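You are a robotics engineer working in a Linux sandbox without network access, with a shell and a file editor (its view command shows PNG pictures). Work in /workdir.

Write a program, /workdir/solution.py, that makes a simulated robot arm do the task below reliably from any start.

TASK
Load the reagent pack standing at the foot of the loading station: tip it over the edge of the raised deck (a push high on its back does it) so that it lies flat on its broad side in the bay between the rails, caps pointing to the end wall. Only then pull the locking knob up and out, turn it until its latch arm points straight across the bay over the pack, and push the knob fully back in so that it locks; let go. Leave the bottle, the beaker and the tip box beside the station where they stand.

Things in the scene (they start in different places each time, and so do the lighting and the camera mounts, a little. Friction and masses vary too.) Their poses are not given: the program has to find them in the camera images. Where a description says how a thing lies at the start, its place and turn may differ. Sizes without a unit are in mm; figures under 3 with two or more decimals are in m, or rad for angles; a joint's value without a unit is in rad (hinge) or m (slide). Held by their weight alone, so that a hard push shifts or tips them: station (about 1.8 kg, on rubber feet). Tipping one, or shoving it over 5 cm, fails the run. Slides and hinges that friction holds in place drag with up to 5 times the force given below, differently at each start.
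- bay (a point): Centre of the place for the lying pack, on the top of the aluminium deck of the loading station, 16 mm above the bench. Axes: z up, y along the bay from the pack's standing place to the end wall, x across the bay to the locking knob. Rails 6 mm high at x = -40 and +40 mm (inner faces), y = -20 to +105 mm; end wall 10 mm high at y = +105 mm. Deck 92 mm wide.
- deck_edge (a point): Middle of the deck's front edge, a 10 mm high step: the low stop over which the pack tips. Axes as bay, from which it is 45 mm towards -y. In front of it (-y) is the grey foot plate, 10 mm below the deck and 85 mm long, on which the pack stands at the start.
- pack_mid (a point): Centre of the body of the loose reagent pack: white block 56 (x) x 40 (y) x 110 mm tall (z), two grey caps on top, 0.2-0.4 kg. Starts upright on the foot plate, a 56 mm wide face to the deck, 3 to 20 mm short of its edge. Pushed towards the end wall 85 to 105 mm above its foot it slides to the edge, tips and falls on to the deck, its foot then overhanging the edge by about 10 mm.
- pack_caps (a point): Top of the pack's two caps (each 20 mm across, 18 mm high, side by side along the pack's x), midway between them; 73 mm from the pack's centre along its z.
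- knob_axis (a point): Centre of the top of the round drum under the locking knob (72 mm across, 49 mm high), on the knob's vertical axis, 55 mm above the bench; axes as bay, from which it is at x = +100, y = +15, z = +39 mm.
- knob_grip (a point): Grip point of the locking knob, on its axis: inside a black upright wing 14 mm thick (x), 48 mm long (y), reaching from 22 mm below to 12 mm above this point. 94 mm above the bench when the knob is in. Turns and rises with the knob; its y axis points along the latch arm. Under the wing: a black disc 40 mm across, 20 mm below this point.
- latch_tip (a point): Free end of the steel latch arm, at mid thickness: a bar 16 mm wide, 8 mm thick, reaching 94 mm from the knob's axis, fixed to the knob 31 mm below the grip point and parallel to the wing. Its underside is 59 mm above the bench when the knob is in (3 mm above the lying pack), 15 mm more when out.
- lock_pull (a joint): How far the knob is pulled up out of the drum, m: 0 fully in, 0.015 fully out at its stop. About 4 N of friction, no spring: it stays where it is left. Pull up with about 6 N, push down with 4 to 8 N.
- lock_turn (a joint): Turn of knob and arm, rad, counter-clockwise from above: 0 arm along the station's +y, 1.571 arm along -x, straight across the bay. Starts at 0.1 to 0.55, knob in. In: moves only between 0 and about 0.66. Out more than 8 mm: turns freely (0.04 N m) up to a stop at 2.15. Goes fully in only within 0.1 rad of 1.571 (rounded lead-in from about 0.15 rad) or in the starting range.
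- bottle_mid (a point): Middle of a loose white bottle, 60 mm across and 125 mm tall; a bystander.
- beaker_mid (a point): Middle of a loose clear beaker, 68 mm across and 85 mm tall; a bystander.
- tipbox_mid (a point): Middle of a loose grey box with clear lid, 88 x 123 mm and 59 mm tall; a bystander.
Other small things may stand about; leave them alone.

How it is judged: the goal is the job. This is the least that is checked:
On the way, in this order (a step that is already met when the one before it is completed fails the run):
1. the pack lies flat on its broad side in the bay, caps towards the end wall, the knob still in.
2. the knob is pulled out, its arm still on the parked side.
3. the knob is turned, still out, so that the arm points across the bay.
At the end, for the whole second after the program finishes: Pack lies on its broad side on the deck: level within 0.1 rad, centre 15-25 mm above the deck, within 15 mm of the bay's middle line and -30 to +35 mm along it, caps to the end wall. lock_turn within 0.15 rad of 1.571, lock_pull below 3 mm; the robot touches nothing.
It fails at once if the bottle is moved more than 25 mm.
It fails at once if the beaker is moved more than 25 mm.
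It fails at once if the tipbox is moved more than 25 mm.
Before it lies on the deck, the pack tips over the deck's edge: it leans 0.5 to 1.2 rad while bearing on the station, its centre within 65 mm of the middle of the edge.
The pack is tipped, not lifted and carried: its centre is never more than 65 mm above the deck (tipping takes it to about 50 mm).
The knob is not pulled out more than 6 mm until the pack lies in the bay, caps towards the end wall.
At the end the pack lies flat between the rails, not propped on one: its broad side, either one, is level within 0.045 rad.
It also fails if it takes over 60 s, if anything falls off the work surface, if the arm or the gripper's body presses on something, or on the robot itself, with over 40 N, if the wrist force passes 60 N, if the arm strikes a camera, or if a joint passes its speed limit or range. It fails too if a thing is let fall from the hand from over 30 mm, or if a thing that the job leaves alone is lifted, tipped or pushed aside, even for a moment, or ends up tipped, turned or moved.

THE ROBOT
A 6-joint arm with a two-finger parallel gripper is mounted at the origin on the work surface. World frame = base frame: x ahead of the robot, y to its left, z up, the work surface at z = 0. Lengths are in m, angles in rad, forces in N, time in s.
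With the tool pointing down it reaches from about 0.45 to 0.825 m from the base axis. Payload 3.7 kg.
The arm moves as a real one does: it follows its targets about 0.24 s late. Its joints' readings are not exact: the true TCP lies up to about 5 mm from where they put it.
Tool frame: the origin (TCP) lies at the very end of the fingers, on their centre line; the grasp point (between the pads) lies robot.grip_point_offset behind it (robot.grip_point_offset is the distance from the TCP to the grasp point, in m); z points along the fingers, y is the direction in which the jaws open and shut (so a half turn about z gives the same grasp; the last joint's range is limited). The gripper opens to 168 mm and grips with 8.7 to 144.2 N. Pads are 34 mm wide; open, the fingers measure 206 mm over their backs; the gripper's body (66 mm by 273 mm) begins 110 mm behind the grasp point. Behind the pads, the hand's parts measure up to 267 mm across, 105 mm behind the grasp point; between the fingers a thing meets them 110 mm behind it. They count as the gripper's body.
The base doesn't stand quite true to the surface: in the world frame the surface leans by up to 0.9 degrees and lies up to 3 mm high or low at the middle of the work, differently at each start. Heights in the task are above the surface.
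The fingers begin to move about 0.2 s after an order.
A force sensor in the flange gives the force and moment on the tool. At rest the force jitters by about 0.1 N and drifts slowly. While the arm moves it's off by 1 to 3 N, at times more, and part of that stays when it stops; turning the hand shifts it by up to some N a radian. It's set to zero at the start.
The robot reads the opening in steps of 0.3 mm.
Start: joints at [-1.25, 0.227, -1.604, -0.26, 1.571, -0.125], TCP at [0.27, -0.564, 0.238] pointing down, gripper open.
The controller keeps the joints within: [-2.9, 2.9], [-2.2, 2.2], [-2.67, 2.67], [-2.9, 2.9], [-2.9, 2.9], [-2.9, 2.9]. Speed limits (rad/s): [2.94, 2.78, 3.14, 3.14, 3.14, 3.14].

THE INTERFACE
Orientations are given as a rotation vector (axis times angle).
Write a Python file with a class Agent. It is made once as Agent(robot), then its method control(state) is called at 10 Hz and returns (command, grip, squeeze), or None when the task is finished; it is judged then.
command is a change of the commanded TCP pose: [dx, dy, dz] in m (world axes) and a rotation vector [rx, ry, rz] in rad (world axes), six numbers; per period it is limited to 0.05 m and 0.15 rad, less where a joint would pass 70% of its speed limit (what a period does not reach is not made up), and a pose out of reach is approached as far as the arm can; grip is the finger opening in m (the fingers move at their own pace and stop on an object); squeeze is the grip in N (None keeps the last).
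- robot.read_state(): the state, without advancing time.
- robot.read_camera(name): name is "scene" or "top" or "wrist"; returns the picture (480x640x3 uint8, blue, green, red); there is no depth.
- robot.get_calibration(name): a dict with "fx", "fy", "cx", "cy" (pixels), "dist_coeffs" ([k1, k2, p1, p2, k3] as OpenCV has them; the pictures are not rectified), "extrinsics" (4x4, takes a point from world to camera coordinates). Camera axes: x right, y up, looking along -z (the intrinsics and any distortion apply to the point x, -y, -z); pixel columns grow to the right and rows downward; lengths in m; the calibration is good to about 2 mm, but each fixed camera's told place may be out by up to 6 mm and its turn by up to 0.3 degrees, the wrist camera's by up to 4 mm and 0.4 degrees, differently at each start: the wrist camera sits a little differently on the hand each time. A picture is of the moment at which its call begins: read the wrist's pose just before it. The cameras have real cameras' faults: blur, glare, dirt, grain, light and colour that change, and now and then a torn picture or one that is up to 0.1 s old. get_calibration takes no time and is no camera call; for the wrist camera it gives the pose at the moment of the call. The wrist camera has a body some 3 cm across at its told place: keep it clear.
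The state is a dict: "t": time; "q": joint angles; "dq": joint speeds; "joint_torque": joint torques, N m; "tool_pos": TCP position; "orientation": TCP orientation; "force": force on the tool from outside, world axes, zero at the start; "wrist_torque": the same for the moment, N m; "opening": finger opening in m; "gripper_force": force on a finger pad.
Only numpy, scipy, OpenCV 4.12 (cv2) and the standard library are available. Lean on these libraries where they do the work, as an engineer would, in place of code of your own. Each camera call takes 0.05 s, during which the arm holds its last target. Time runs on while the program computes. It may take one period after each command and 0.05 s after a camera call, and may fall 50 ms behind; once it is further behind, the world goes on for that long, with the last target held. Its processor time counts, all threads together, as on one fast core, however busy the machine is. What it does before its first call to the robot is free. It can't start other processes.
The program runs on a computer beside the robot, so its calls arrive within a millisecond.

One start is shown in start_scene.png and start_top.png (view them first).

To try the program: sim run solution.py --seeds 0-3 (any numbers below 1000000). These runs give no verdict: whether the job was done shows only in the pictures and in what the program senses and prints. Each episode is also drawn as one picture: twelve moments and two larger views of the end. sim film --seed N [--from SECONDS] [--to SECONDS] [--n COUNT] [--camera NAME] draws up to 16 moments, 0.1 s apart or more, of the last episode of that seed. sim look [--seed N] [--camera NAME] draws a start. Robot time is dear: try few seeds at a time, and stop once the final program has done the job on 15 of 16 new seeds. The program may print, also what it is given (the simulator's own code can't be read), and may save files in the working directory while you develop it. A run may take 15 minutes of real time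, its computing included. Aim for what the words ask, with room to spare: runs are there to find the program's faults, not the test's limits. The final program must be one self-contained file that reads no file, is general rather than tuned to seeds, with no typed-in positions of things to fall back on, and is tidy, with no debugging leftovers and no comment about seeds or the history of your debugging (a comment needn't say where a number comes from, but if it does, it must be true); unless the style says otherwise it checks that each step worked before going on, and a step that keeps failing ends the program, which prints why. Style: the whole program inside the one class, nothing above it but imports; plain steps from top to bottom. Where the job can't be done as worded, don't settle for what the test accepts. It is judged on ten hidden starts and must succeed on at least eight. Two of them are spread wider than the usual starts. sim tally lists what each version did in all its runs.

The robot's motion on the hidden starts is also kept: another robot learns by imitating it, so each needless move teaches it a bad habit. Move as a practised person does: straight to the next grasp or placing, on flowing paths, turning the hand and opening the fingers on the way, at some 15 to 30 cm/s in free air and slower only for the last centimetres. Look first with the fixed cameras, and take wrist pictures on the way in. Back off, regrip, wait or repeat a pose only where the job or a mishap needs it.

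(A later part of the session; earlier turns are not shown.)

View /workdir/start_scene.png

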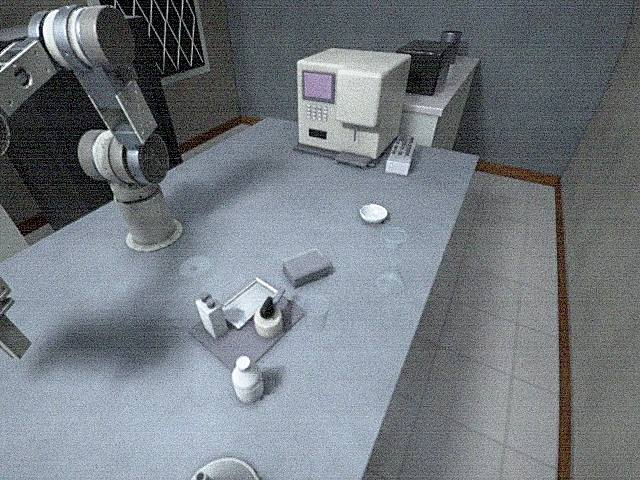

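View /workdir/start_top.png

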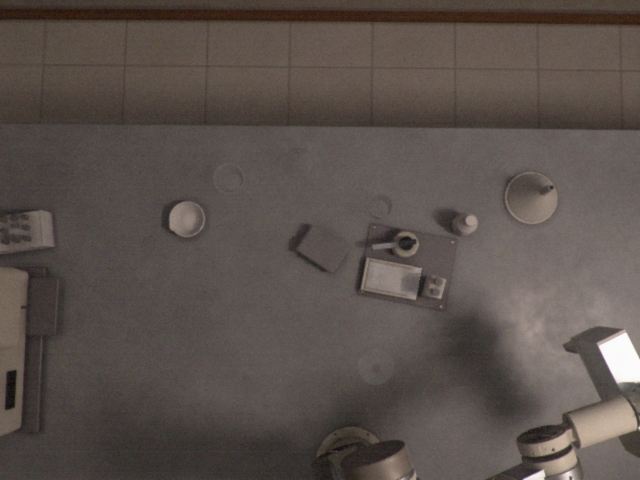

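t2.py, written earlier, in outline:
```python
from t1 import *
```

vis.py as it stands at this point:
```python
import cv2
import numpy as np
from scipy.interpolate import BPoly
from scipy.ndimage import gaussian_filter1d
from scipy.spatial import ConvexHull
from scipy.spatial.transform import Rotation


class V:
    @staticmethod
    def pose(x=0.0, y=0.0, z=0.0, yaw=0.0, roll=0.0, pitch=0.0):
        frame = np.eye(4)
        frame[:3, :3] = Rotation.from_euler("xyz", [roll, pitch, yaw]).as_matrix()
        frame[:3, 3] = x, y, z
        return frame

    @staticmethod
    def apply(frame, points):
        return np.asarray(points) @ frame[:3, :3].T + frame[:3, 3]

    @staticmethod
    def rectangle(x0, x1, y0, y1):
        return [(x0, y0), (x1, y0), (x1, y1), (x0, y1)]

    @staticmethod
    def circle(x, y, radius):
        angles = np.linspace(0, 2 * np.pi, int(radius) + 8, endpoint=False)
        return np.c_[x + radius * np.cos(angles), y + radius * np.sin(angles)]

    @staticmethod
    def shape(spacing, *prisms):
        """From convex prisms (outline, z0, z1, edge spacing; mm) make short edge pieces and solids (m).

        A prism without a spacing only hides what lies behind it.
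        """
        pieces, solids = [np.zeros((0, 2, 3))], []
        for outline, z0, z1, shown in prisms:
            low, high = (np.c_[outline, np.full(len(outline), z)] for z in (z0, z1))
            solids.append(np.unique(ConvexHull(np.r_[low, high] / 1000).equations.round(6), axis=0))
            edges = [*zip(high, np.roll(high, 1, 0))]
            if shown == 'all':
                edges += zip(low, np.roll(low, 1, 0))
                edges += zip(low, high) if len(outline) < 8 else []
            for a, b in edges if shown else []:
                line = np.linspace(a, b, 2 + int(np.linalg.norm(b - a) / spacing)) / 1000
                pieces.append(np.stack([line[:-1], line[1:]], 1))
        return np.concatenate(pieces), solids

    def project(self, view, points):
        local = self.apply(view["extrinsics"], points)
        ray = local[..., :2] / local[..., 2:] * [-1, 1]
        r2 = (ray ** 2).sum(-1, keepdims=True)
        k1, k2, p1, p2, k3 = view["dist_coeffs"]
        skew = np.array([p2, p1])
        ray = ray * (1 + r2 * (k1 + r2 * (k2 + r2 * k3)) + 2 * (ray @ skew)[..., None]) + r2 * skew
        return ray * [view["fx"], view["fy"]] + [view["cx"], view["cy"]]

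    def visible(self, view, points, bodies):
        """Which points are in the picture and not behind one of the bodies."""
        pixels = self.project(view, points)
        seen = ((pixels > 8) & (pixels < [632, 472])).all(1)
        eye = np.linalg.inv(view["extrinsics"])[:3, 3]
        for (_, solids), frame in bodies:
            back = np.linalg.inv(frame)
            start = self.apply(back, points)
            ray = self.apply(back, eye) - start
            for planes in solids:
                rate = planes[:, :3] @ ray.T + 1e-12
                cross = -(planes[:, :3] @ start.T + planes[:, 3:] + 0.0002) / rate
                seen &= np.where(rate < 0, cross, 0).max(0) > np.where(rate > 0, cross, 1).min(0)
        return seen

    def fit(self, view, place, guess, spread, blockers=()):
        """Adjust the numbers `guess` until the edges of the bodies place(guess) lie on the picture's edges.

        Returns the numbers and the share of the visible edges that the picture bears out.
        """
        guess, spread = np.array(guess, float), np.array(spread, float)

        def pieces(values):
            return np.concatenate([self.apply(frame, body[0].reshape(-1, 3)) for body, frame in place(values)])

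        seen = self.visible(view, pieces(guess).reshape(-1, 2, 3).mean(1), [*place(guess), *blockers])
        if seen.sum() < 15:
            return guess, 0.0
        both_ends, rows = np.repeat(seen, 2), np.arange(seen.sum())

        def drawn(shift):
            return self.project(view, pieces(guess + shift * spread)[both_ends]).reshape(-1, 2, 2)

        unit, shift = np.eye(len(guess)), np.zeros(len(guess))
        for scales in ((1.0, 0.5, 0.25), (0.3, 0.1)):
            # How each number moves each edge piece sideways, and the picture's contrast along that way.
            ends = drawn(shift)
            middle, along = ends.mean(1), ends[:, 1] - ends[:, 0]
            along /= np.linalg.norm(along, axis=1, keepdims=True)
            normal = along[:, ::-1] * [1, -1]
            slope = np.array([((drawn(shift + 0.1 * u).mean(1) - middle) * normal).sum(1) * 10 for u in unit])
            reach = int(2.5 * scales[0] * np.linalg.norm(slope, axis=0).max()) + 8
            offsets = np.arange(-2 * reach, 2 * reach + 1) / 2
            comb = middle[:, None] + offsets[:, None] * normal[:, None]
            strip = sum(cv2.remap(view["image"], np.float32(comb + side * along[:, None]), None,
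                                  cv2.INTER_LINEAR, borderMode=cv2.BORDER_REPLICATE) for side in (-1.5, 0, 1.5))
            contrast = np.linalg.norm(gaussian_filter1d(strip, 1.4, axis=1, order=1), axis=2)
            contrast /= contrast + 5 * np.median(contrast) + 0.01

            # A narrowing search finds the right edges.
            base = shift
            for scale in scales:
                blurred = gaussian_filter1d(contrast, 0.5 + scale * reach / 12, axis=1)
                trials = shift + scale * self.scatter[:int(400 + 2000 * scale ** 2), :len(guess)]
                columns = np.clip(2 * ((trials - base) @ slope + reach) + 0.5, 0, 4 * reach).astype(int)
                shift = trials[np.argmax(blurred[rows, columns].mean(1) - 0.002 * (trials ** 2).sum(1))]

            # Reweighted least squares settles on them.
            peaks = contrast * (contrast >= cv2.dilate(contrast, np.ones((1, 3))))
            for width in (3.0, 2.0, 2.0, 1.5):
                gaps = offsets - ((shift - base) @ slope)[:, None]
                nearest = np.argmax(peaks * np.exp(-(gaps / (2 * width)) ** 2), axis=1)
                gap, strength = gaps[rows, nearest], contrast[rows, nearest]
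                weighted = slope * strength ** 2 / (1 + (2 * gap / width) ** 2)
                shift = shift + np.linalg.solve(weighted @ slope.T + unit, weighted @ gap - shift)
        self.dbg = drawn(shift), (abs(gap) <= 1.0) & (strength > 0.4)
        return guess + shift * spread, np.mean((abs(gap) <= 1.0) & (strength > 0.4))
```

```bash
cd /workdir; export OMP_NUM_THREADS=1; cat > t3.py <<'E'
from t2 import *
deck=v.shape(4,(R(-46,46,-45,111),-10,0,'top'),(R(-46,-40,-20,105),0,6,'top'),(R(40,46,-20,105),0,6,'top'),(R(-46,46,105,113),0,10,'top'),(C(100,15,36),-10,39,'all'))
res={}
for f in sorted(glob.glob('d/p_*')):
    b,log,fr=pickle.load(open(f,'rb'))
    x=np.array([b[1],b[2],.016,b[3],.33,0,-.076,0])
    for tag,n,st,c,im in fr:
        vw=view(c,im)
        if n=='top': x,s=v.fit(vw,place,x,[.003,.003,0,.03,.15,.004,.006,.06])
        elif tag=='start': k,s=calib(vw,st,g0);K=P(*k)
        elif n=='wrist' and tag in('d','e'):
            vw['extrinsics']=K@vw['extrinsics'];H=[(b,tool(st)@f) for b,f in hand(g0,st['opening'])]
            x,s=v.fit(vw,lambda x:[(deck,place(x)[0][1])]+place(x)[1:],x,[.006,.006,.004,.01,.04,.002,.002,.03],H);print(tag,x*1000,s)
            S=P(*x[:4]);KN=place(x)[1][1];H+=place(x)[2:]
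            for nm,sh,F in [('s1',(C(135,-120,4),-10,-8,'top'),S),('s2',(C(-50,-120,4),-10,-8,'top'),S),('plate',(R(-60,145,-130,120),-16,-10,'top'),S),('disc',(C(0,0,20),55,61,'top'),KN),('wing',(R(-7,7,-24,24),56,90,'top'),KN),('drum',(C(100,15,36),-10,39,'all'),S),('deck',(R(-46,46,-45,111),-10,0,'top'),S)]:
                B=v.shape(2,sh);y,s=v.fit(vw,lambda y:[(B,F@P(*y))],[0,0],[.002,.002],H);res.setdefault(nm,[]).append(np.r_[y*1000,s])
for k in res: print(k);print(np.array(res[k]).T)
E
sed -i 's/seen.sum() < 15/seen.sum() < 10/' vis.py; python3 t3.py
cat > head.py <<'E'
import cv2
import numpy as np
from scipy.interpolate import BSpline
from scipy.ndimage import gaussian_filter1d
from scipy.spatial import ConvexHull
from scipy.spatial.transform import Rotation


class Agent:
    """Tips the reagent pack into its bay, then pulls, turns and seats the locking knob.

    The hand always points down, so a hand pose is (x, y, z, yaw). Places on the station are
    given in the bay's frame. Each step is a generator that yields one command per period.
    """

    KNOB = (0.100, 0.015)  # the knob's axis
    PUSH_HEIGHT = 0.085    # fingertips above the deck: 95 mm above the pack's foot
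    GRIP_HEIGHT = 0.070    # fingertips above the deck: 20 mm down the wing
    PUSH_OPENING = 0.018   # both fingers bear on the pack's back and keep it square
    KNOB_OPENING = 0.050
    SQUEEZE = 45.0

    def __init__(self, robot):
        cv2.setNumThreads(1)
        self.robot = robot
        self.build_models()
        self.steps = self.job()

    def control(self, state):
        self.state = state
        try:
            return next(self.steps, None)
        except RuntimeError as reason:
            print("Stopped:", reason)
            return None

    # ---------------------------------------------------------------- the job

    def job(self):
        self.commanded = self.tool_frame(self.state)
        self.target = np.r_[self.state["tool_pos"], self.yaw_of(self.commanded)]
        self.opening, self.speed = self.state["opening"], 0.0
        self.find_station()
        self.calibrate_wrist_camera()
        self.sent_at = self.robot.read_state()["t"]
        yield from self.tip_pack()
        yield from self.reach_knob()
        yield from self.test()

    def find_station(self):
        for _ in range(4):
            view = self.picture("top")
            x, y, yaw, likeness = self.search(view)

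            def place(v):
                bay = self.pose(v[0], v[1], 0.016, v[2])
                return [(self.station_model, bay), (self.knob_model, bay @ self.pose(*self.KNOB, 0, v[3])),
                        (self.pack_model, bay @ self.standing(*v[4:]))]

            values, _ = self.fit(view, place, [x, y, yaw, 0.33, 0, -0.076, 0], [0.003, 0.003, 0.03, 0.15, 0.004, 0.006, 0.05])
            values, support = self.fit(view, place, values, [0.001, 0.001, 0.01, 0.15, 0.003, 0.003, 0.05])
            print('top', values.round(4), likeness, support)  #D
            if likeness > 0.45 and support > 0.4:
                self.station = np.array([values[0], values[1], 0.016, values[2]])
                self.turn, self.pack = values[3], values[4:]
                return
        raise RuntimeError("the station was not found in the top camera's pictures")

    def calibrate_wrist_camera(self):
        """Find the wrist camera's true place on the hand from the outline of the fingertips."""
        self.mount_error = np.eye(4)
        for _ in range(4):
            view = self.picture("wrist")
            told = view["extrinsics"]
            values, support = self.fit(
                view, lambda v: [(body, np.linalg.inv(told) @ self.pose(*v) @ told @ frame) for body, frame in view["hand"]],
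                np.zeros(4), [0.0025, 0.0025, 0.0025, 0.004])
            print('mount', values.round(4), support)  #D
            if support > 0.5:
                self.mount_error = self.pose(*values)
                return
        raise RuntimeError("the wrist camera does not show the fingertips")

    def tip_pack(self):
        x, touch = self.pack[0], self.pack[1] - 0.020 - 0.018
        self.opening, self.sightings = self.PUSH_OPENING, []
        yield from self.glide(lambda: [self.on_station(x, touch - 0.050, 0.205),
                                       self.on_station(x, touch - 0.040, self.PUSH_HEIGHT),
                                       self.on_station(x, touch - 0.010, self.PUSH_HEIGHT)], 0.30, 0.06, self.watch_pack)
        yield from self.glide(lambda: [self.on_station(x / 2, -0.050, self.PUSH_HEIGHT)], 0.06, 0.06)

    def reach_knob(self):
        self.opening, self.sightings = self.KNOB_OPENING, []
        yield from self.glide(lambda: [self.on_station(0, -0.030, self.PUSH_HEIGHT + 0.010),
                                       self.on_station(0.030, -0.005, 0.135, self.turn / 2),
                                       self.on_station(*self.KNOB, 0.140, self.turn),
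                                       self.on_station(*self.KNOB, 0.105, self.turn)], 0.18, 0.06, self.watch_knob)
        yield from self.glide(lambda: [self.on_station(*self.KNOB, self.GRIP_HEIGHT, self.turn)], 0.06, 0.0, self.watch_knob)

    def test(self):
        for _ in range(2):
            self.watch_knob()
            self.target = self.on_station(*self.KNOB, self.GRIP_HEIGHT, self.turn)
            yield self.command()
        self.opening = 0
        for _ in range(8):
            yield self.command()
        for _ in range(17):
            self.target[2] += 0.001
            yield self.command()
        for _ in range(5):
            yield self.command()
        self.target[2] -= 0.002
        a, b = self.target[3], self.on_station(0, 0, 0, np.pi / 2)[3]
        for u in np.linspace(0, 1, 16):
            self.target[3] = a + (b - a) * u * u * (3 - 2 * u)
            yield self.command()
        for _ in range(3):
            yield self.command()
        for _ in range(18):
            self.target[2] -= 0.001
            yield self.command()
        for _ in range(4):
            yield self.command()
        self.opening = self.KNOB_OPENING
        for _ in range(5):
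            yield self.command()
        up = self.target + [0, 0, 0.06, 0]
        yield from self.glide(lambda: [up], 0.15, 0)
        self.picture('wrist')

    # ---------------------------------------------------------------- looking on the way

    def watch_pack(self):
        """Correct the station's place from the foot plate and the standing pack."""
        if np.linalg.norm(self.state["tool_pos"][:2] - self.station[:2]) > 0.21:
            return

        def place(v):
            bay = self.pose(*v)
            return [(self.plate_model, bay), (self.pack_model, bay @ self.standing(*self.pack))]

        view = self.picture("wrist")
        values, support = self.fit(view, place, self.station, [0.007, 0.007, 0.003, 0.003], view["hand"])
        print('pack', round(self.state['t'], 2), values.round(4), round(support, 2))  #D
        if support > 0.45:
            self.sightings.append(values)
            self.station[:2] = np.median([self.station, *self.sightings[-2:]], axis=0)[:2]

    def watch_knob(self):
        """Correct the station's place and the knob's turn from the deck, the drum and the knob."""
        if np.linalg.norm(self.state["tool_pos"][:2] - self.on_station(*self.KNOB, 0)[:2]) > 0.05:
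            return

        def place(v):
            bay = self.pose(*v[:4])
            return [(self.station_model, bay), (self.knob_model, bay @ self.pose(*self.KNOB, 0, v[4]))]

        view = self.picture("wrist")
        pack = (self.pack_model, self.pose(*self.station) @ self.lying(0, 0, 0))
        values, support = self.fit(view, place, [*self.station, self.turn], [0.005, 0.005, 0.004, 0.005, 0.03], [*view["hand"], pack])
        print('knob', round(self.state['t'], 2), values.round(4), round(support, 2), self.state['tool_pos'].round(3))  #D
        if support > 0.4:
            self.sightings.append(values)
            values = np.median(self.sightings[-3:], axis=0)
            self.station, self.turn = values[:4], values[4]

    # ---------------------------------------------------------------- moving

    def on_station(self, x, y, z, turn=0.0):
        """The hand pose at a point of the bay's frame, its jaws across a knob turned by `turn`."""
        return np.r_[self.apply(self.pose(*self.station), [x, y, z]), self.station[3] + turn - np.pi / 2]

    def command(self):
        """This period's command: from the last commanded pose to the target."""
        before, self.commanded = self.commanded, self.pose(*self.target, roll=np.pi)
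        twist = Rotation.from_matrix(self.commanded[:3, :3] @ before[:3, :3].T).as_rotvec()
        self.sent_at = self.robot.read_state()["t"]
        return np.r_[self.commanded[:3, 3] - before[:3, 3], twist], self.opening, self.SQUEEZE

    def glide(self, route, cruise, arrival, watch=None):
        """Move along a curve that rounds the corners of route(), which `watch` may correct on the way."""
        start, done, acceleration = self.target.copy(), 0.0, 0.5
        while done < 1:
            if watch:
                watch()
            corners = np.array([start, *route()])
            degree = min(2, len(corners) - 1)
            knots = np.pad(np.linspace(0, 1, len(corners) - degree + 1), degree, "edge")
            curve = BSpline(knots, corners, degree)(np.linspace(0, 1, 200))
            way = np.r_[0, np.linalg.norm(np.diff(curve[:, :3], axis=0), axis=1).cumsum()]
            period = np.clip(self.robot.read_state()["t"] - self.sent_at, 0.1, 0.15)
            left = max((1 - done) * way[-1] - self.speed * period / 2, 0.0005)
            self.speed = min(cruise, self.speed + acceleration * period, np.sqrt(arrival ** 2 + 1.5 * acceleration * left))
            done += self.speed * period / way[-1]
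            self.target = np.array([np.interp(done * way[-1], way, column) for column in curve.T])
            yield self.command()

    # ---------------------------------------------------------------- seeing

    def picture(self, name):
        """A camera's calibration and picture; for the wrist camera also the parts of the hand."""
        state, view = self.robot.read_state(), dict(self.robot.get_calibration(name))
        view["image"] = cv2.LUT(self.robot.read_camera(name), np.log(np.arange(20, 276, dtype=np.float32)))
        if name == "wrist":
            tool, half = self.tool_frame(state), state["opening"] / 2
            view["extrinsics"] = self.mount_error @ view["extrinsics"]
            view["hand"] = [(self.finger_model, tool @ self.pose(y=half)),
                            (self.finger_model, tool @ self.pose(y=-half, yaw=np.pi)), (self.palm_model, tool)]
        return view

    def search(self, view):
        """Match a sketch of the station, at every turn, to a map of the bench: x, y, yaw and likeness."""
        def details(image):
            return cv2.GaussianBlur(image, (0, 0), 0.8) - cv2.GaussianBlur(image, (0, 0), 5)

        cell, half, centre = 0.004, 36, 0.040
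        xs, ys = np.meshgrid(np.arange(0.1, 1.0, cell), np.arange(-0.6, 0.6, cell))
        pixels = np.float32(self.project(view, np.dstack([xs, ys, np.full_like(xs, 0.025)])))
        bench = details(cv2.remap(view["image"], pixels, None, cv2.INTER_LINEAR, borderMode=cv2.BORDER_REPLICATE).mean(2))
        u, v = np.meshgrid(*[np.arange(-half, half + 1) * cell] * 2)
        matches = []
        for yaw in np.arange(-np.pi / 2, np.pi / 2, 0.06):
            cos, sin = np.cos(yaw), np.sin(yaw)
            x, y = cos * u + sin * v + centre, cos * v - sin * u
            from_knob = np.hypot(x - self.KNOB[0], y - self.KNOB[1])
            deck = (abs(x) < 0.046) & (y > -0.045) & (y < 0.111)
            pack = (abs(x) < 0.028) & (abs(y + 0.080) < 0.020)
            sketch = np.select([from_knob < 0.021, from_knob < 0.036, deck, pack], [-0.7, 1, 1, 0.7])
            scores = cv2.matchTemplate(bench, details(np.float32(sketch)), cv2.TM_CCOEFF_NORMED)
            _, likeness, _, (column, row) = cv2.minMaxLoc(scores)
            matches.append((xs[0, column + half] - centre * cos, ys[row + half, 0] - centre * sin, yaw, likeness))
        return max(matches, key=lambda match: match[3])

#VIS
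    # ---------------------------------------------------------------- shapes and frames

    def build_models(self):
        box, disc = self.rectangle, self.circle
        self.station_model = self.shape(
            5, (box(-46, 46, -45, 111), -10, 0, "top"), (box(-46, 46, 105, 113), 0, 10, "top"),
            (box(-46, -40, -20, 105), 0, 6, "top"), (box(40, 46, -20, 105), 0, 6, "top"),
            (disc(100, 15, 36), -10, 39, "all"))
        self.plate_model = self.shape(
            5, (box(-60, 145, -130, 120), -16, -10, "top"),
            (disc(-50, -120, 4), -10, -8, "top"), (disc(135, -120, 4), -10, -8, "top"))
        self.knob_model = self.shape(
            3, (box(-7, 7, -24, 24), 56, 90, "top"), (disc(0, 0, 20), 55, 61, "top"), (box(-8, 8, 0, 94), 43, 51, "top"))
        self.pack_model = self.shape(
            5, (box(-28, 28, -20, 20), -55, 55, "all"), (disc(-14, 0, 10), 55, 73, "top"), (disc(14, 0, 10), 55, 73, "top"))
        half_pad = np.array([(17, 9), (17, 0), (12, 0), (0, 7), (0, 9)])
        self.finger_model = self.shape(
            1.5, (half_pad, -62, 0, "top"), (half_pad * [-1, 1], -62, 0, "top"), (box(-18, 18, 9, 17.5), -115, 0, "top"))
        self.palm_model = self.shape(1, (box(-35, 35, -136, 136), -220, -116, None))
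        self.scatter = np.random.default_rng(0).normal(size=(2400, 8))
        self.scatter[0] = 0

    def standing(self, x, y, yaw):
        return self.pose(x, y, 0.045, yaw)

    def lying(self, x, y, yaw):
        return self.pose(x, y, 0.020, yaw, roll=-np.pi / 2)

    @staticmethod
    def tool_frame(state):
        frame = np.eye(4)
        frame[:3, :3] = Rotation.from_rotvec(state["orientation"]).as_matrix()
        frame[:3, 3] = state["tool_pos"]
        return frame

    @staticmethod
    def yaw_of(frame):
        return np.arctan2(frame[1, 0], frame[0, 0])

E
python3 - <<'E'
v=open('vis.py').read();h=open('head.py').read()
a=v.index("    @staticmethod\n    def pose");b=v.index("    def project")
s=h.replace("#VIS\n",v[b:].replace("(strength > 0.4)\n        return","(strength > 0.4)  #D\n        return")+"\n")+v[a:b].rstrip()+"\n"
open('dev.py','w').write(s)
E
cat > wrap.py <<'E'

import pickle, time
Base=Agent
class Rec:
    def __init__(s,r): s.r=r; s.fr=[]; s.grip_point_offset=r.grip_point_offset
    def read_state(s): return s.r.read_state()
    def get_calibration(s,n): return s.r.get_calibration(n)
    def read_camera(s,n):
        st=s.r.read_state();c=s.r.get_calibration(n);im=s.r.read_camera(n);s.fr.append((n,st,c,im));return im
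class Agent(Base):
    def __init__(s,r):
        Base.__init__(s,Rec(r)); s.log=[]
    def control(s,st):
        out=Base.control(s,st)
        g=s.steps.gi_yieldfrom
        s.log.append((st,s.target.copy(),g.__name__ if g else ''))
        if out is None:
            fn='d/r_%d.pkl'%(time.time()*1000);print(fn)
            pickle.dump((s.log,s.robot.fr,{k:getattr(s,k,None) for k in('station','turn','pack','mount_error')}),open(fn,'wb'))
        return out
E
cat > lg.py <<'E'
import pickle,sys,numpy as np,cv2
np.set_printoptions(precision=1,suppress=True,linewidth=200,floatmode='fixed',sign=' ')
log,fr,e=pickle.load(open(sys.argv[1],'rb'));S=e['station'];R=cv2.Rodrigues(np.array([0,0,S[3]]))[0]
for st,t,n in log:
    if st['t']<float(sys.argv[2]):continue
    M=cv2.Rodrigues(st['orientation'])[0]
    print('%5.2f'%st['t'],n[:5],(t[:3]-S[:3])@R*1000,(st['tool_pos']-S[:3])@R*1000,'%.2f'%(np.arctan2(M[1,0],M[0,0])-S[3]+np.pi/2),st['force']@R,'%.2f %.1f %.0f'%(st['wrist_torque'][2],st['opening']*1000,st['gripper_force']))
E
cat dev.py wrap.py > run.py; sim run run.py --seeds 0-1 | tee out.txt; python3 lg.py $(grep -o 'd/r_.*pkl' out.txt | head -1) 0
```

```text
d [455.01  37.81   9.73  53.06 428.71  -7.45 -79.94 -54.48] 0.6887661141804788
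e [454.8   37.43   9.58  58.24 421.13  -8.65 -79.79 -63.52] 0.6388308977035491
d [ 583.39  -86.19   13.96 -289.47  226.73    0.59  -77.31  -72.56] 0.628158844765343
e [ 583.36  -86.15   13.7  -290.21  225.24    0.47  -77.51  -65.82] 0.6044624746450304
d [483.62  63.79  17.47 343.14 253.67   4.17 -77.4   46.14] 0.7055655296229802
e [483.59  63.3   17.61 344.33 252.55   3.98 -77.3   49.05] 0.7014314928425358
d [423.6  109.96  15.84 209.79 176.89   1.54 -76.37  72.05] 0.6463195691202872
e [423.85 110.07  13.34 213.12 177.03   0.28 -76.73  69.61] 0.6455223880597015
s1
[[1.59 1.35 0.79 1.11 0.88 0.78 0.95 0.71]
 [1.5  0.67 2.22 1.95 2.05 2.02 2.94 1.71]
 [1.   1.   1.   1.   1.   1.   1.   1.  ]]
s2
[[-0.3  -0.92 -0.13 -0.06 -0.05 -0.33 -0.76 -2.67]
 [ 2.16  2.7   2.65  2.38  3.08  3.29  1.67  1.07]
 [ 0.79  0.83  1.    1.    1.    1.    1.    1.  ]]
plate
[[ 7.23  6.62  6.94  5.9  -0.35 -0.25 -0.76  4.03]
 [-0.66 -0.94  0.29  0.17  0.44  0.63 -0.13 -1.09]
 [ 0.5   0.39  0.47  0.51  0.51  0.56  0.51  0.48]]
disc
[[-0.05  0.06  0.57  0.61  0.25  0.27  0.18  0.09]
 [-0.27 -0.52 -1.41 -1.38 -0.82 -0.74 -0.4  -0.21]
 [ 0.83  0.8   0.83  0.8   0.81  0.84  0.76  0.77]]
wing
[[-0.86 -1.14  0.21  0.26 -0.37 -0.35  0.86  0.51]
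 [ 0.15  0.17 -1.39 -1.3  -0.83 -0.54 -0.32 -0.06]
 [ 0.83  0.8   0.67  0.74  0.91  0.85  0.8   0.92]]
drum
[[ 0.37  0.8   0.1  -0.24  0.42 -0.28  0.26 -0.16]
 [ 0.75  0.42  0.36  0.64  0.52  1.21  0.76  0.37]
 [ 0.54  0.49  0.54  0.52  0.59  0.47  0.43  0.56]]
deck
[[-1.94 -2.34 -2.04 -2.55 -1.94 -2.25 -0.98 -2.04]
 [-0.13 -0.29  0.09 -0.    0.09 -0.02  0.07  0.  ]
 [ 0.6   0.63  0.73  0.64  0.76  0.38  0.47  0.53]]
seed 0: ran (16.33 s, 0.08 s of it while the program computed)
  peaks (forces smoothed over 0.04 s; joint_speed as a share of its limit): {'wrist_N': 35.34, 'joint_speed': 0.4}
  printed:
    top [ 0.4855  0.0644  0.344   0.2778  0.0052 -0.0761  0.0296] 0.6339369416236877 0.705607476635514
    mount [ 0.0005 -0.0028 -0.0001  0.0048] 0.8571428571428571
    pack 2.38 [0.4844 0.0633 0.0169 0.3434] 0.48
    pack 2.53 [0.4848 0.0624 0.0208 0.3431] 0.49
    pack 2.68 [0.4876 0.0633 0.0215 0.3438] 0.69
    pack 2.83 [0.487  0.0634 0.0204 0.3429] 0.68
    knob 5.08 [0.4846 0.0637 0.0193 0.3411 0.2927] 0.32 [0.538 0.081 0.153]
    knob 5.23 [0.4844 0.0639 0.0205 0.3435 0.2798] 0.45 [0.556 0.096 0.152]
    knob 5.38 [0.4837 0.064  0.0164 0.3464 0.2616] 0.47 [0.567 0.105 0.142]
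    knob 5.53 [0.4836 0.0635 0.0172 0.3463 0.2718] 0.54 [0.571 0.109 0.132]
    knob 5.68 [0.4834 0.0637 0.0169 0.3443 0.2746] 0.57 [0.574 0.111 0.128]
    knob 5.83 [0.4833 0.0637 0.017  0.3444 0.2489] 0.54 [0.574 0.111 0.122]
    knob 5.98 [0.4833 0.0637 0.0173 0.3434 0.2731] 0.52 [0.573 0.111 0.112]
    knob 6.13 [0.4832 0.0637 0.0171 0.3429 0.27  ] 0.56 [0.573 0.111 0.103]
    knob 6.28 [0.4831 0.0638 0.017  0.3426 0.2681] 0.55 [0.573 0.111 0.094]
    knob 6.43 [0.4824 0.0648 0.0145 0.3412 0.2662] 0.51 [0.572 0.111 0.089]
    d/r_1799215713010.pkl
seed 1: ran (16.32 s, 0.07 s of it while the program computed)
  peaks (forces smoothed over 0.04 s; joint_speed as a share of its limit): {'wrist_N': 35.17, 'joint_speed': 0.43}
  printed:
    top [ 0.4162  0.1195  0.2214  0.1902  0.0025 -0.0756  0.0555] 0.7328473329544067 0.7508196721311475
    mount [-0.0031 -0.0021  0.      0.0029] 0.8095238095238095
    pack 2.38 [0.4253 0.1019 0.0174 0.2209] 0.42
    pack 2.52 [0.4242 0.1082 0.0187 0.2197] 0.46
    pack 2.67 [0.4247 0.1086 0.0173 0.219 ] 0.56
    pack 2.83 [0.4253 0.1084 0.0184 0.2175] 0.65
    knob 5.08 [0.4255 0.11   0.0144 0.2203 0.2283] 0.31 [0.477 0.12  0.153]
    knob 5.22 [0.4244 0.1104 0.0116 0.2231 0.1989] 0.34 [0.497 0.132 0.152]
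    knob 5.38 [0.4238 0.1107 0.0107 0.2212 0.1781] 0.48 [0.51  0.14  0.142]
    knob 5.53 [0.424  0.1106 0.0108 0.2207 0.174 ] 0.58 [0.516 0.144 0.13 ]
    knob 5.67 [0.4242 0.1104 0.0112 0.221  0.1696] 0.69 [0.518 0.145 0.122]
    knob 5.83 [0.4242 0.1103 0.0116 0.2214 0.1666] 0.65 [0.519 0.147 0.114]
    knob 5.97 [0.4242 0.1102 0.0123 0.2201 0.1689] 0.59 [0.519 0.147 0.105]
    knob 6.12 [0.4242 0.1107 0.0108 0.2208 0.1702] 0.6 [0.518 0.147 0.095]
    knob 6.28 [0.4242 0.1105 0.0113 0.2208 0.1696] 0.59 [0.518 0.147 0.087]
    knob 6.42 [0.4242 0.1105 0.0113 0.2203 0.1676] 0.56 [0.518 0.147 0.083]
    d/r_1799215715584.pkl
seed 0 drawn, picture: /workdir/pics/film_18_0.png
seed 1 drawn, picture: /workdir/pics/film_18_1.png
2 run
 0.00 tip_p [-408.2 -515.8  220.9] [-412.0 -519.0  221.0] 0.10 [ 0.0  0.0  0.0] 0.00 168.1 0
 0.28 tip_p [-400.6 -509.4  220.5] [-412.0 -519.0  221.1] 0.10 [-0.1 -0.5 -0.2] 0.00 168.1 0
 0.38 tip_p [-389.1 -499.7  220.0] [-411.3 -518.4  221.2] 0.10 [-1.2 -0.7  0.3] 0.00 168.1 0
 0.48 tip_p [-373.8 -486.8  219.3] [-407.8 -515.2  220.7] 0.10 [-1.0 -0.9 -0.8] 0.00 158.4 0
 0.58 tip_p [-354.8 -470.6  218.4] [-400.5 -509.2  220.5] 0.10 [-2.2 -0.1 -1.1] 0.00 143.5 0
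 0.68 tip_p [-331.9 -451.3  217.2] [-389.4 -500.3  220.4] 0.10 [-2.2  0.0 -0.2] -0.00 128.0 0
 0.78 tip_p [-309.0 -431.9  215.8] [-374.8 -488.4  220.0] 0.09 [-1.9  0.1  0.2] 0.01 112.5 0
 0.88 tip_p [-286.1 -412.6  214.3] [-356.6 -473.4  219.4] 0.09 [-2.0 -1.0 -0.6] -0.00 96.7 0
 0.98 tip_p [-263.3 -393.2  212.7] [-335.6 -456.1  218.6] 0.08 [-1.0 -0.6 -0.9] -0.00 81.2 0
 1.08 tip_p [-240.5 -373.8  210.9] [-313.3 -437.7  217.7] 0.08 [-0.4  0.6  0.1] -0.00 65.7 0
 1.18 tip_p [-217.6 -354.5  208.9] [-290.6 -418.7  216.5] 0.07 [-0.0 -0.4 -0.2] 0.00 49.9 0
 1.28 tip_p [-194.8 -335.1  206.6] [-267.9 -399.5  214.9] 0.07 [-1.1  0.3  0.1] 0.00 34.4 0
 1.38 tip_p [-172.1 -315.7  204.2] [-245.1 -380.2  213.1] 0.06 [ 0.9  1.0 -0.3] 0.00 21.0 0
 1.48 tip_p [-149.3 -296.3  201.4] [-222.3 -360.9  211.1] 0.06 [-0.0 -0.0  0.2] -0.01 18.2 0
 1.58 tip_p [-126.6 -277.0  198.2] [-199.5 -341.5  208.9] 0.05 [ 0.5  0.4  0.1] 0.00 17.9 0
 1.68 tip_p [-104.0 -257.6  194.5] [-176.8 -322.2  206.5] 0.05 [-0.6 -0.1 -0.2] -0.01 17.9 0
 1.78 tip_p [ -81.5 -238.3  190.2] [-154.1 -302.8  203.8] 0.04 [-1.4  0.8 -0.1] 0.00 17.9 0
 1.88 tip_p [ -59.0 -219.0  185.1] [-131.4 -283.5  201.2] 0.04 [ 0.2 -0.6 -0.4] 0.00 17.9 0
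 1.98 tip_p [ -36.9 -199.9  178.7] [-108.8 -264.3  198.0] 0.03 [-0.0 -0.7 -0.1] 0.00 17.9 0
 2.08 tip_p [ -15.3 -181.0  169.9] [ -86.3 -244.8  193.7] 0.03 [-0.1 -0.4  0.4] -0.00 17.9 0
 2.18 tip_p [   3.2 -164.2  156.3] [ -64.5 -225.0  187.7] 0.02 [-0.7  0.4 -0.3] 0.00 17.9 0
 2.28 tip_p [   7.9 -158.2  133.8] [ -42.5 -205.9  181.3] 0.02 [ 1.5  0.8  0.7] 0.00 17.9 0
 2.38 tip_p [   7.2 -151.4  105.0] [ -21.4 -187.7  172.5] 0.01 [ 0.7  0.6  0.4] -0.00 17.9 0
 2.53 tip_p [   6.9 -139.4   88.4] [  -0.0 -167.4  151.4] 0.01 [-0.2  1.6  0.3] 0.00 17.9 0
 2.68 tip_p [   6.9 -127.7   84.2] [   6.5 -156.7  125.5] 0.01 [ 0.4 -0.3 -1.5] -0.00 17.9 0
 2.83 tip_p [   8.9 -125.8   84.0] [   7.0 -146.4  102.8] 0.00 [ 0.8 -0.0 -1.4] -0.00 17.9 0
 2.98 tip_p [   8.7 -119.8   84.0] [   7.0 -135.0   90.8] 0.00 [-0.0  0.4 -1.2] -0.00 17.9 0
 3.08 tip_p [   8.5 -113.8   84.0] [   8.1 -130.3   88.4] 0.00 [ 1.0 -0.0 -0.4] -0.00 17.9 0
 3.18 tip_p [   8.2 -107.8   84.0] [   8.8 -126.6   87.0] 0.00 [ 0.4 -1.2  0.2] -0.01 17.9 0
 3.28 tip_p [   8.0 -101.8   84.0] [   8.5 -121.4   85.1] 0.00 [ 0.2 -0.5 -0.4] 0.00 17.9 0
 3.38 tip_p [  7.8 -95.8  84.0] [   8.3 -115.7   84.6] 0.00 [-0.1 -1.0 -0.1] 0.01 17.9 0
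 3.48 tip_p [  7.6 -89.8  84.0] [   8.3 -110.1   84.9] 0.00 [ 0.2 -0.6  0.9] 0.01 17.9 0
 3.58 tip_p [  7.4 -83.8  84.0] [   8.3 -104.2   85.1] 0.00 [ 0.4 -1.3  0.7] -0.01 17.9 0
 3.68 tip_p [  7.1 -77.8  84.0] [  8.0 -98.1  84.9] 0.00 [ 0.5 -0.6  0.5] -0.01 17.9 0
 3.78 tip_p [  6.9 -71.8  84.0] [  7.6 -92.0  84.7] 0.00 [ 0.2 -1.2  0.4] -0.02 17.9 0
 3.88 tip_p [  6.7 -65.9  84.0] [  7.3 -85.9  84.5] 0.00 [ 0.7 -0.8 -0.3] -0.01 17.9 0
 3.98 tip_p [  6.5 -59.9  84.0] [  7.1 -79.9  84.5] 0.00 [ 0.1 -0.1  0.1] -0.00 17.9 0
 4.08 tip_p [  6.3 -53.9  84.0] [  7.0 -73.9  84.6] 0.00 [ 0.4 -0.8 -0.3] -0.00 17.9 0
 4.18 tip_p [  6.2 -51.7  84.0] [  6.8 -67.9  84.6] 0.00 [ 0.2 -0.8 -0.6] -0.00 17.9 0
 4.28 reach [  6.0 -42.3  89.6] [  6.6 -61.9  84.6] 0.00 [ 0.3 -0.2 -0.8] -0.00 17.9 0
 4.38 reach [  9.4 -30.4  99.7] [  6.5 -56.9  84.7] 0.00 [-0.5 -0.2 -1.2] -0.00 17.9 0
 4.48 reach [ 17.2 -20.4 112.3] [  6.2 -51.5  85.9] 0.00 [ 0.1 -0.6 -1.1] -0.00 17.9 0
 4.58 reach [ 28.4 -12.4 123.8] [  6.2 -43.1  90.1] 0.01 [-0.6 -0.8 -1.8] -0.00 27.7 0
 4.68 reach [ 43.0  -5.4 131.5] [ 10.1 -33.3  99.2] 0.03 [-1.6 -1.1 -0.4] -0.01 42.6 0
 4.78 reach [  59.5    0.6  135.6] [ 17.9 -24.2 110.9] 0.06 [-1.6  0.1 -0.6] -0.00 48.9 0
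 4.88 reach [  76.7    5.7  136.6] [ 28.7 -16.1 122.0] 0.10 [-0.8 -0.2  0.6] -0.00 49.9 0
 4.98 reach [  93.0   10.4  131.2] [ 42.2  -8.9 130.8] 0.14 [-0.4 -0.3  1.1] -0.00 49.9 0
 5.08 reach [ 102.4   13.1  115.2] [ 57.3  -2.5 135.8] 0.18 [-1.1  0.7 -0.2] 0.01 49.9 0
 5.23 reach [ 101.3   14.7  109.4] [  79.5    5.6  135.4] 0.23 [ 0.7  0.1  1.0] 0.01 49.9 0
 5.38 reach [ 100.9   15.0  106.5] [  93.5   10.8  125.4] 0.26 [ 0.4  1.2  0.3] 0.01 49.9 0
 5.53 reach [ 100.8   15.1   97.5] [  98.4   13.4  114.7] 0.27 [-0.9  0.4 -1.3] 0.00 49.9 0
 5.68 reach [ 100.6   15.1   88.4] [ 101.2   13.7  111.4] 0.28 [-0.9  0.3  0.6] 0.01 49.9 0
 5.83 reach [ 100.5   15.0   79.4] [ 101.5   14.0  105.1] 0.27 [-0.8  0.6 -0.1] 0.01 49.9 0
 5.98 reach [ 100.2   15.0   70.4] [ 100.8   14.4   95.1] 0.27 [-0.9  1.2  0.3] 0.01 49.9 0
 6.13 reach [ 100.2   15.0   70.1] [ 100.5   14.6   85.8] 0.27 [-1.6  0.4 -0.4] 0.01 49.9 0
 6.28 test [ 100.1   14.9   70.1] [ 100.3   14.6   77.0] 0.27 [-1.5  0.9 -0.6] 0.01 49.9 0
 6.43 test [ 100.0   15.0   70.0] [ 99.8  14.8  71.8] 0.27 [-1.2  0.6 -0.3] 0.00 49.9 0
 6.58 test [ 100.0   15.0   70.0] [ 100.4   14.6   71.5] 0.27 [-1.0  0.7  0.3] 0.00 49.9 0
 6.68 test [ 100.0   15.0   70.0] [ 100.4   14.6   71.4] 0.27 [-0.8  0.7  0.2] 0.01 49.9 0
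 6.78 test [ 100.0   15.0   70.0] [ 100.3   14.6   71.1] 0.27 [-1.3  1.1  0.1] 0.01 49.9 0
 6.88 test [ 100.0   15.0   70.0] [ 100.1   14.7   70.8] 0.27 [-1.1  1.1 -0.2] 0.01 40.4 0
 6.98 test [ 100.0   15.0   70.0] [ 100.1   14.7   70.7] 0.27 [-1.2  1.1  0.0] 0.01 25.5 0
 7.08 test [ 100.0   15.0   70.0] [ 100.2   14.7   70.7] 0.27 [ 2.2  0.7 -4.1] 0.14 14.0 45
 7.18 test [ 100.0   15.0   70.0] [ 100.2   14.7   70.7] 0.27 [ 1.6  1.5 -1.5] 0.14 14.0 45
 7.28 test [ 100.0   15.0   70.0] [ 100.2   14.8   70.6] 0.27 [ 2.0  1.4 -1.4] 0.14 14.0 45
 7.38 test [ 100.0   15.0   71.0] [ 100.2   14.7   70.7] 0.27 [ 1.9  1.0 -1.5] 0.13 14.0 45
 7.48 test [ 100.0   15.0   72.0] [ 100.2   14.7   70.7] 0.27 [ 2.0  1.4 -1.6] 0.13 14.0 45
 7.58 test [ 100.0   15.0   73.0] [ 100.2   14.8   70.6] 0.27 [ 3.0  0.9 -0.4] 0.14 14.0 45
 7.68 test [ 100.0   15.0   74.0] [ 99.8  14.8  70.7] 0.27 [ 5.5 -0.3 -4.5] 0.14 14.0 45
 7.78 test [ 100.0   15.0   75.0] [ 99.0  15.1  70.7] 0.27 [ 5.2 -0.2 -9.3] 0.16 14.0 45
 7.88 test [ 100.0   15.0   76.0] [ 98.1  15.3  70.8] 0.27 [  2.8  -0.4 -12.6] 0.15 14.0 45
 7.98 test [ 100.0   15.0   77.0] [ 97.8  15.4  71.5] 0.27 [ -0.5   0.5 -13.8] 0.13 14.0 45
 8.08 test [ 100.0   15.0   78.0] [ 98.0  15.3  72.9] 0.27 [ -3.1   1.7 -14.0] 0.12 14.0 45
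 8.18 test [ 100.0   15.0   79.0] [ 98.7  15.0  74.8] 0.27 [ -3.7   1.2 -13.8] 0.05 14.0 45
 8.28 test [ 100.0   15.0   80.0] [ 99.2  14.9  76.4] 0.27 [ -4.1   1.3 -13.7] 0.01 14.0 45
 8.38 test [ 100.0   15.0   81.0] [ 99.5  14.8  77.8] 0.27 [ -4.2   1.8 -13.6] -0.01 14.0 45
 8.48 test [ 100.0   15.0   82.0] [ 99.7  14.7  79.0] 0.27 [ -3.7   1.5 -13.7] -0.02 14.0 45
 8.58 test [ 100.0   15.0   83.0] [ 99.8  14.6  80.1] 0.27 [ -3.6   2.0 -14.2] -0.03 14.0 45
 8.68 test [ 100.0   15.0   84.0] [ 99.9  14.6  81.1] 0.27 [ -4.0   1.7 -14.3] -0.02 14.0 45
 8.78 test [ 100.0   15.0   85.0] [ 99.9  14.5  82.2] 0.27 [ -3.4   1.6 -14.1] -0.03 14.0 45
 8.88 test [ 100.0   15.0   86.0] [ 99.9  14.5  83.2] 0.27 [ -3.9   1.8 -14.3] -0.02 14.0 45
 8.98 test [ 100.0   15.0   87.0] [ 99.9  14.5  84.2] 0.27 [ -4.4   1.2 -13.6] -0.03 14.0 45
 9.08 test [ 100.0   15.0   87.0] [ 100.0   14.5   85.2] 0.27 [ -4.9   1.2 -13.9] -0.02 14.0 45
 9.18 test [ 100.0   15.0   87.0] [ 99.9  14.5  86.2] 0.27 [ -3.8   0.6 -15.5] -0.03 14.0 45
 9.28 test [ 100.0   15.0   87.0] [ 99.9  14.5  86.9] 0.27 [ -3.0   0.7 -15.9] -0.03 14.0 45
 9.38 test [ 100.0   15.0   87.0] [ 100.0   14.5   87.3] 0.27 [ -2.4   0.8 -16.6] -0.03 14.0 45
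 9.48 test [ 100.0   15.0   87.0] [ 99.9  14.5  87.3] 0.27 [ -2.5   0.4 -16.7] -0.04 14.0 45
 9.58 test [ 100.0   15.0   85.0] [ 99.9  14.5  87.4] 0.27 [ -2.7   0.3 -16.8] -0.03 14.0 45
 9.68 test [ 100.0   15.0   85.0] [ 99.9  14.5  87.4] 0.27 [ -2.5   0.4 -16.7] -0.03 14.0 45
 9.78 test [ 100.0   15.0   85.0] [ 100.0   14.5   87.4] 0.27 [ -3.4   0.7 -17.2] -0.05 14.0 45
 9.88 test [ 100.0   15.0   85.0] [ 100.7   14.3   87.5] 0.27 [ -2.7   1.2 -16.2] -0.21 14.0 45
 9.98 test [ 100.0   15.0   85.0] [ 100.9   14.3   87.0] 0.30 [ -1.3   1.7 -15.4] -0.22 14.0 45
10.08 test [ 100.0   15.0   85.0] [ 100.9   14.3   86.8] 0.34 [ -0.3   2.4 -14.8] -0.20 14.0 45
10.18 test [ 100.0   15.0   85.0] [ 100.9   14.3   86.7] 0.40 [ -1.3   1.8 -15.1] -0.22 14.0 45
10.28 test [ 100.0   15.0   85.0] [ 100.9   14.3   86.7] 0.49 [ -2.1   0.9 -15.1] -0.21 14.0 45
10.38 test [ 100.0   15.0   85.0] [ 100.9   14.2   86.7] 0.59 [ -2.9   0.8 -15.6] -0.21 14.0 45
10.48 test [ 100.0   15.0   85.0] [ 100.9   14.3   86.7] 0.70 [ -2.9   1.0 -15.0] -0.21 14.0 45
10.58 test [ 100.0   15.0   85.0] [ 100.9   14.3   86.6] 0.82 [ -3.8   0.5 -14.9] -0.20 14.0 45
10.68 test [ 100.0   15.0   85.0] [ 100.9   14.2   86.6] 0.95 [ -3.7   0.4 -14.6] -0.19 14.0 45
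10.78 test [ 100.0   15.0   85.0] [ 100.9   14.2   86.6] 1.07 [ -5.6   0.3 -15.1] -0.18 14.0 45
10.88 test [ 100.0   15.0   85.0] [ 100.9   14.1   86.6] 1.19 [ -5.2  -0.1 -14.9] -0.17 14.0 45
10.98 test [ 100.0   15.0   85.0] [ 100.9   14.2   86.6] 1.30 [ -5.6  -0.6 -15.8] -0.16 14.0 45
11.08 test [ 100.0   15.0   85.0] [ 100.9   14.2   86.6] 1.39 [ -6.5  -1.0 -16.5] -0.15 14.0 45
11.18 test [ 100.0   15.0   85.0] [ 100.9   14.2   86.6] 1.47 [ -6.6  -0.6 -16.4] -0.15 14.0 45
11.28 test [ 100.0   15.0   85.0] [ 100.9   14.2   86.6] 1.52 [ -7.0  -1.1 -15.9] -0.13 14.0 45
11.38 test [ 100.0   15.0   85.0] [ 100.9   14.2   86.6] 1.55 [ -6.6  -1.1 -15.3] -0.13 14.0 45
11.48 test [ 100.0   15.0   84.0] [ 100.8   14.4   86.4] 1.56 [ -5.5  -0.9 -15.6] -0.14 14.0 45
11.58 test [ 100.0   15.0   83.0] [ 100.7   14.5   86.3] 1.57 [ -4.8  -0.6 -14.7] -0.13 14.0 45
11.68 test [ 100.0   15.0   82.0] [ 100.6   14.6   85.9] 1.57 [ -4.3  -0.4 -13.4] -0.13 14.0 45
11.78 test [ 100.0   15.0   81.0] [ 100.9   14.5   85.6] 1.57 [-15.1   2.2   5.4] -0.14 14.0 45
11.88 test [ 100.0   15.0   80.0] [ 101.0   14.5   85.3] 1.57 [-20.3   3.7  10.4] -0.14 14.0 45
11.98 test [ 100.0   15.0   79.0] [ 101.0   14.5   84.4] 1.57 [-19.8   3.7  10.6] -0.14 14.0 45
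12.08 test [ 100.0   15.0   78.0] [ 101.0   14.5   83.4] 1.57 [-19.9   4.0  10.7] -0.14 14.0 45
12.18 test [ 100.0   15.0   77.0] [ 101.1   14.5   82.4] 1.57 [-19.8   4.4  10.4] -0.14 14.0 45
12.28 test [ 100.0   15.0   76.0] [ 101.1   14.5   81.4] 1.57 [-20.1   4.8  10.6] -0.14 14.0 45
12.38 test [ 100.0   15.0   75.0] [ 101.1   14.5   80.4] 1.57 [-20.2   5.1  11.2] -0.13 14.0 45
12.48 test [ 100.0   15.0   74.0] [ 101.1   14.5   79.4] 1.57 [-19.5   4.7  11.1] -0.15 14.0 45
12.58 test [ 100.0   15.0   73.0] [ 101.1   14.5   78.4] 1.57 [-19.2   4.7  10.8] -0.14 14.0 45
12.68 test [ 100.0   15.0   72.0] [ 101.1   14.5   77.4] 1.57 [-19.7   4.5  10.7] -0.13 14.0 45
12.78 test [ 100.0   15.0   71.0] [ 101.1   14.5   76.4] 1.57 [-19.4   5.0  11.1] -0.14 14.0 45
12.88 test [ 100.0   15.0   70.0] [ 101.1   14.5   75.4] 1.57 [-19.5   4.7  11.1] -0.14 14.0 45
12.98 test [ 100.0   15.0   69.0] [ 101.1   14.6   74.4] 1.57 [-19.6   4.2  11.1] -0.14 14.0 45
13.08 test [ 100.0   15.0   68.0] [ 101.1   14.6   73.4] 1.57 [-19.0   4.6  11.4] -0.15 14.0 45
13.18 test [ 100.0   15.0   67.0] [ 101.1   14.6   72.4] 1.57 [-19.6   4.8  11.1] -0.14 14.0 45
13.28 test [ 100.0   15.0   67.0] [ 101.1   14.6   71.4] 1.57 [-20.1   4.0  10.7] -0.14 14.0 45
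13.38 test [ 100.0   15.0   67.0] [ 101.1   14.6   70.4] 1.57 [-20.8   5.0  14.1] -0.14 14.0 45
13.48 test [ 100.0   15.0   67.0] [ 101.5   14.4   70.3] 1.57 [-26.6   6.3  24.0] -0.13 14.0 45
13.58 test [ 100.0   15.0   67.0] [ 101.8   14.4   70.3] 1.57 [-27.4   5.7  24.5] -0.14 14.0 45
13.68 test [ 100.0   15.0   67.0] [ 101.8   14.3   70.3] 1.57 [-28.9   6.0  26.3] -0.13 14.0 45
13.78 test [ 100.0   15.0   67.0] [ 101.8   14.3   70.3] 1.57 [-29.3   6.2  26.8] -0.13 14.0 45
13.88 test [ 100.0   15.0   67.0] [ 101.8   14.3   70.3] 1.57 [-29.6   6.0  26.8] -0.12 14.0 45
13.98 test [ 100.0   15.0   67.0] [ 101.8   14.1   69.8] 1.57 [-7.8 -1.0  1.0] 0.07 23.4 0
14.08 test [ 100.0   15.0   67.0] [ 101.4   14.2   69.0] 1.57 [-7.6 -0.9  0.3] 0.06 38.3 0
14.18 test [ 100.0   15.0   73.9] [ 101.0   14.3   68.5] 1.57 [-7.4 -1.2  0.3] 0.06 48.3 0
14.28 test [ 100.0   15.0   85.9] [ 100.6   14.4   68.1] 1.57 [-7.2 -1.2  0.6] 0.07 49.9 0
14.38 test [ 100.0   15.0  100.9] [ 98.7  14.9  67.8] 1.57 [-7.6 -1.7 -1.5] 0.07 49.9 0
14.48 test [ 100.0   15.0  112.7] [ 98.1  15.1  73.1] 1.57 [-7.6 -1.0 -1.6] 0.06 49.9 0
14.58 test [ 100.0   15.0  120.6] [ 99.3  14.7  84.7] 1.57 [-6.6 -1.3 -1.8] 0.07 49.9 0
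14.68 test [ 100.0   15.0  124.9] [ 100.3   14.4   98.1] 1.57 [-7.6 -0.9 -0.3] 0.07 49.9 0
14.78 test [ 100.0   15.0  126.8] [ 100.8   14.3  109.8] 1.57 [-7.1 -1.3  0.7] 0.06 49.9 0
14.88 test [ 100.0   15.0  127.0] [ 100.9   14.3  118.2] 1.57 [-7.4 -1.9 -0.1] 0.06 49.9 0
14.98  [ 100.0   15.0  127.0] [ 100.5   14.4  122.9] 1.57 [-7.7 -0.8 -0.3] 0.06 49.9 0
```

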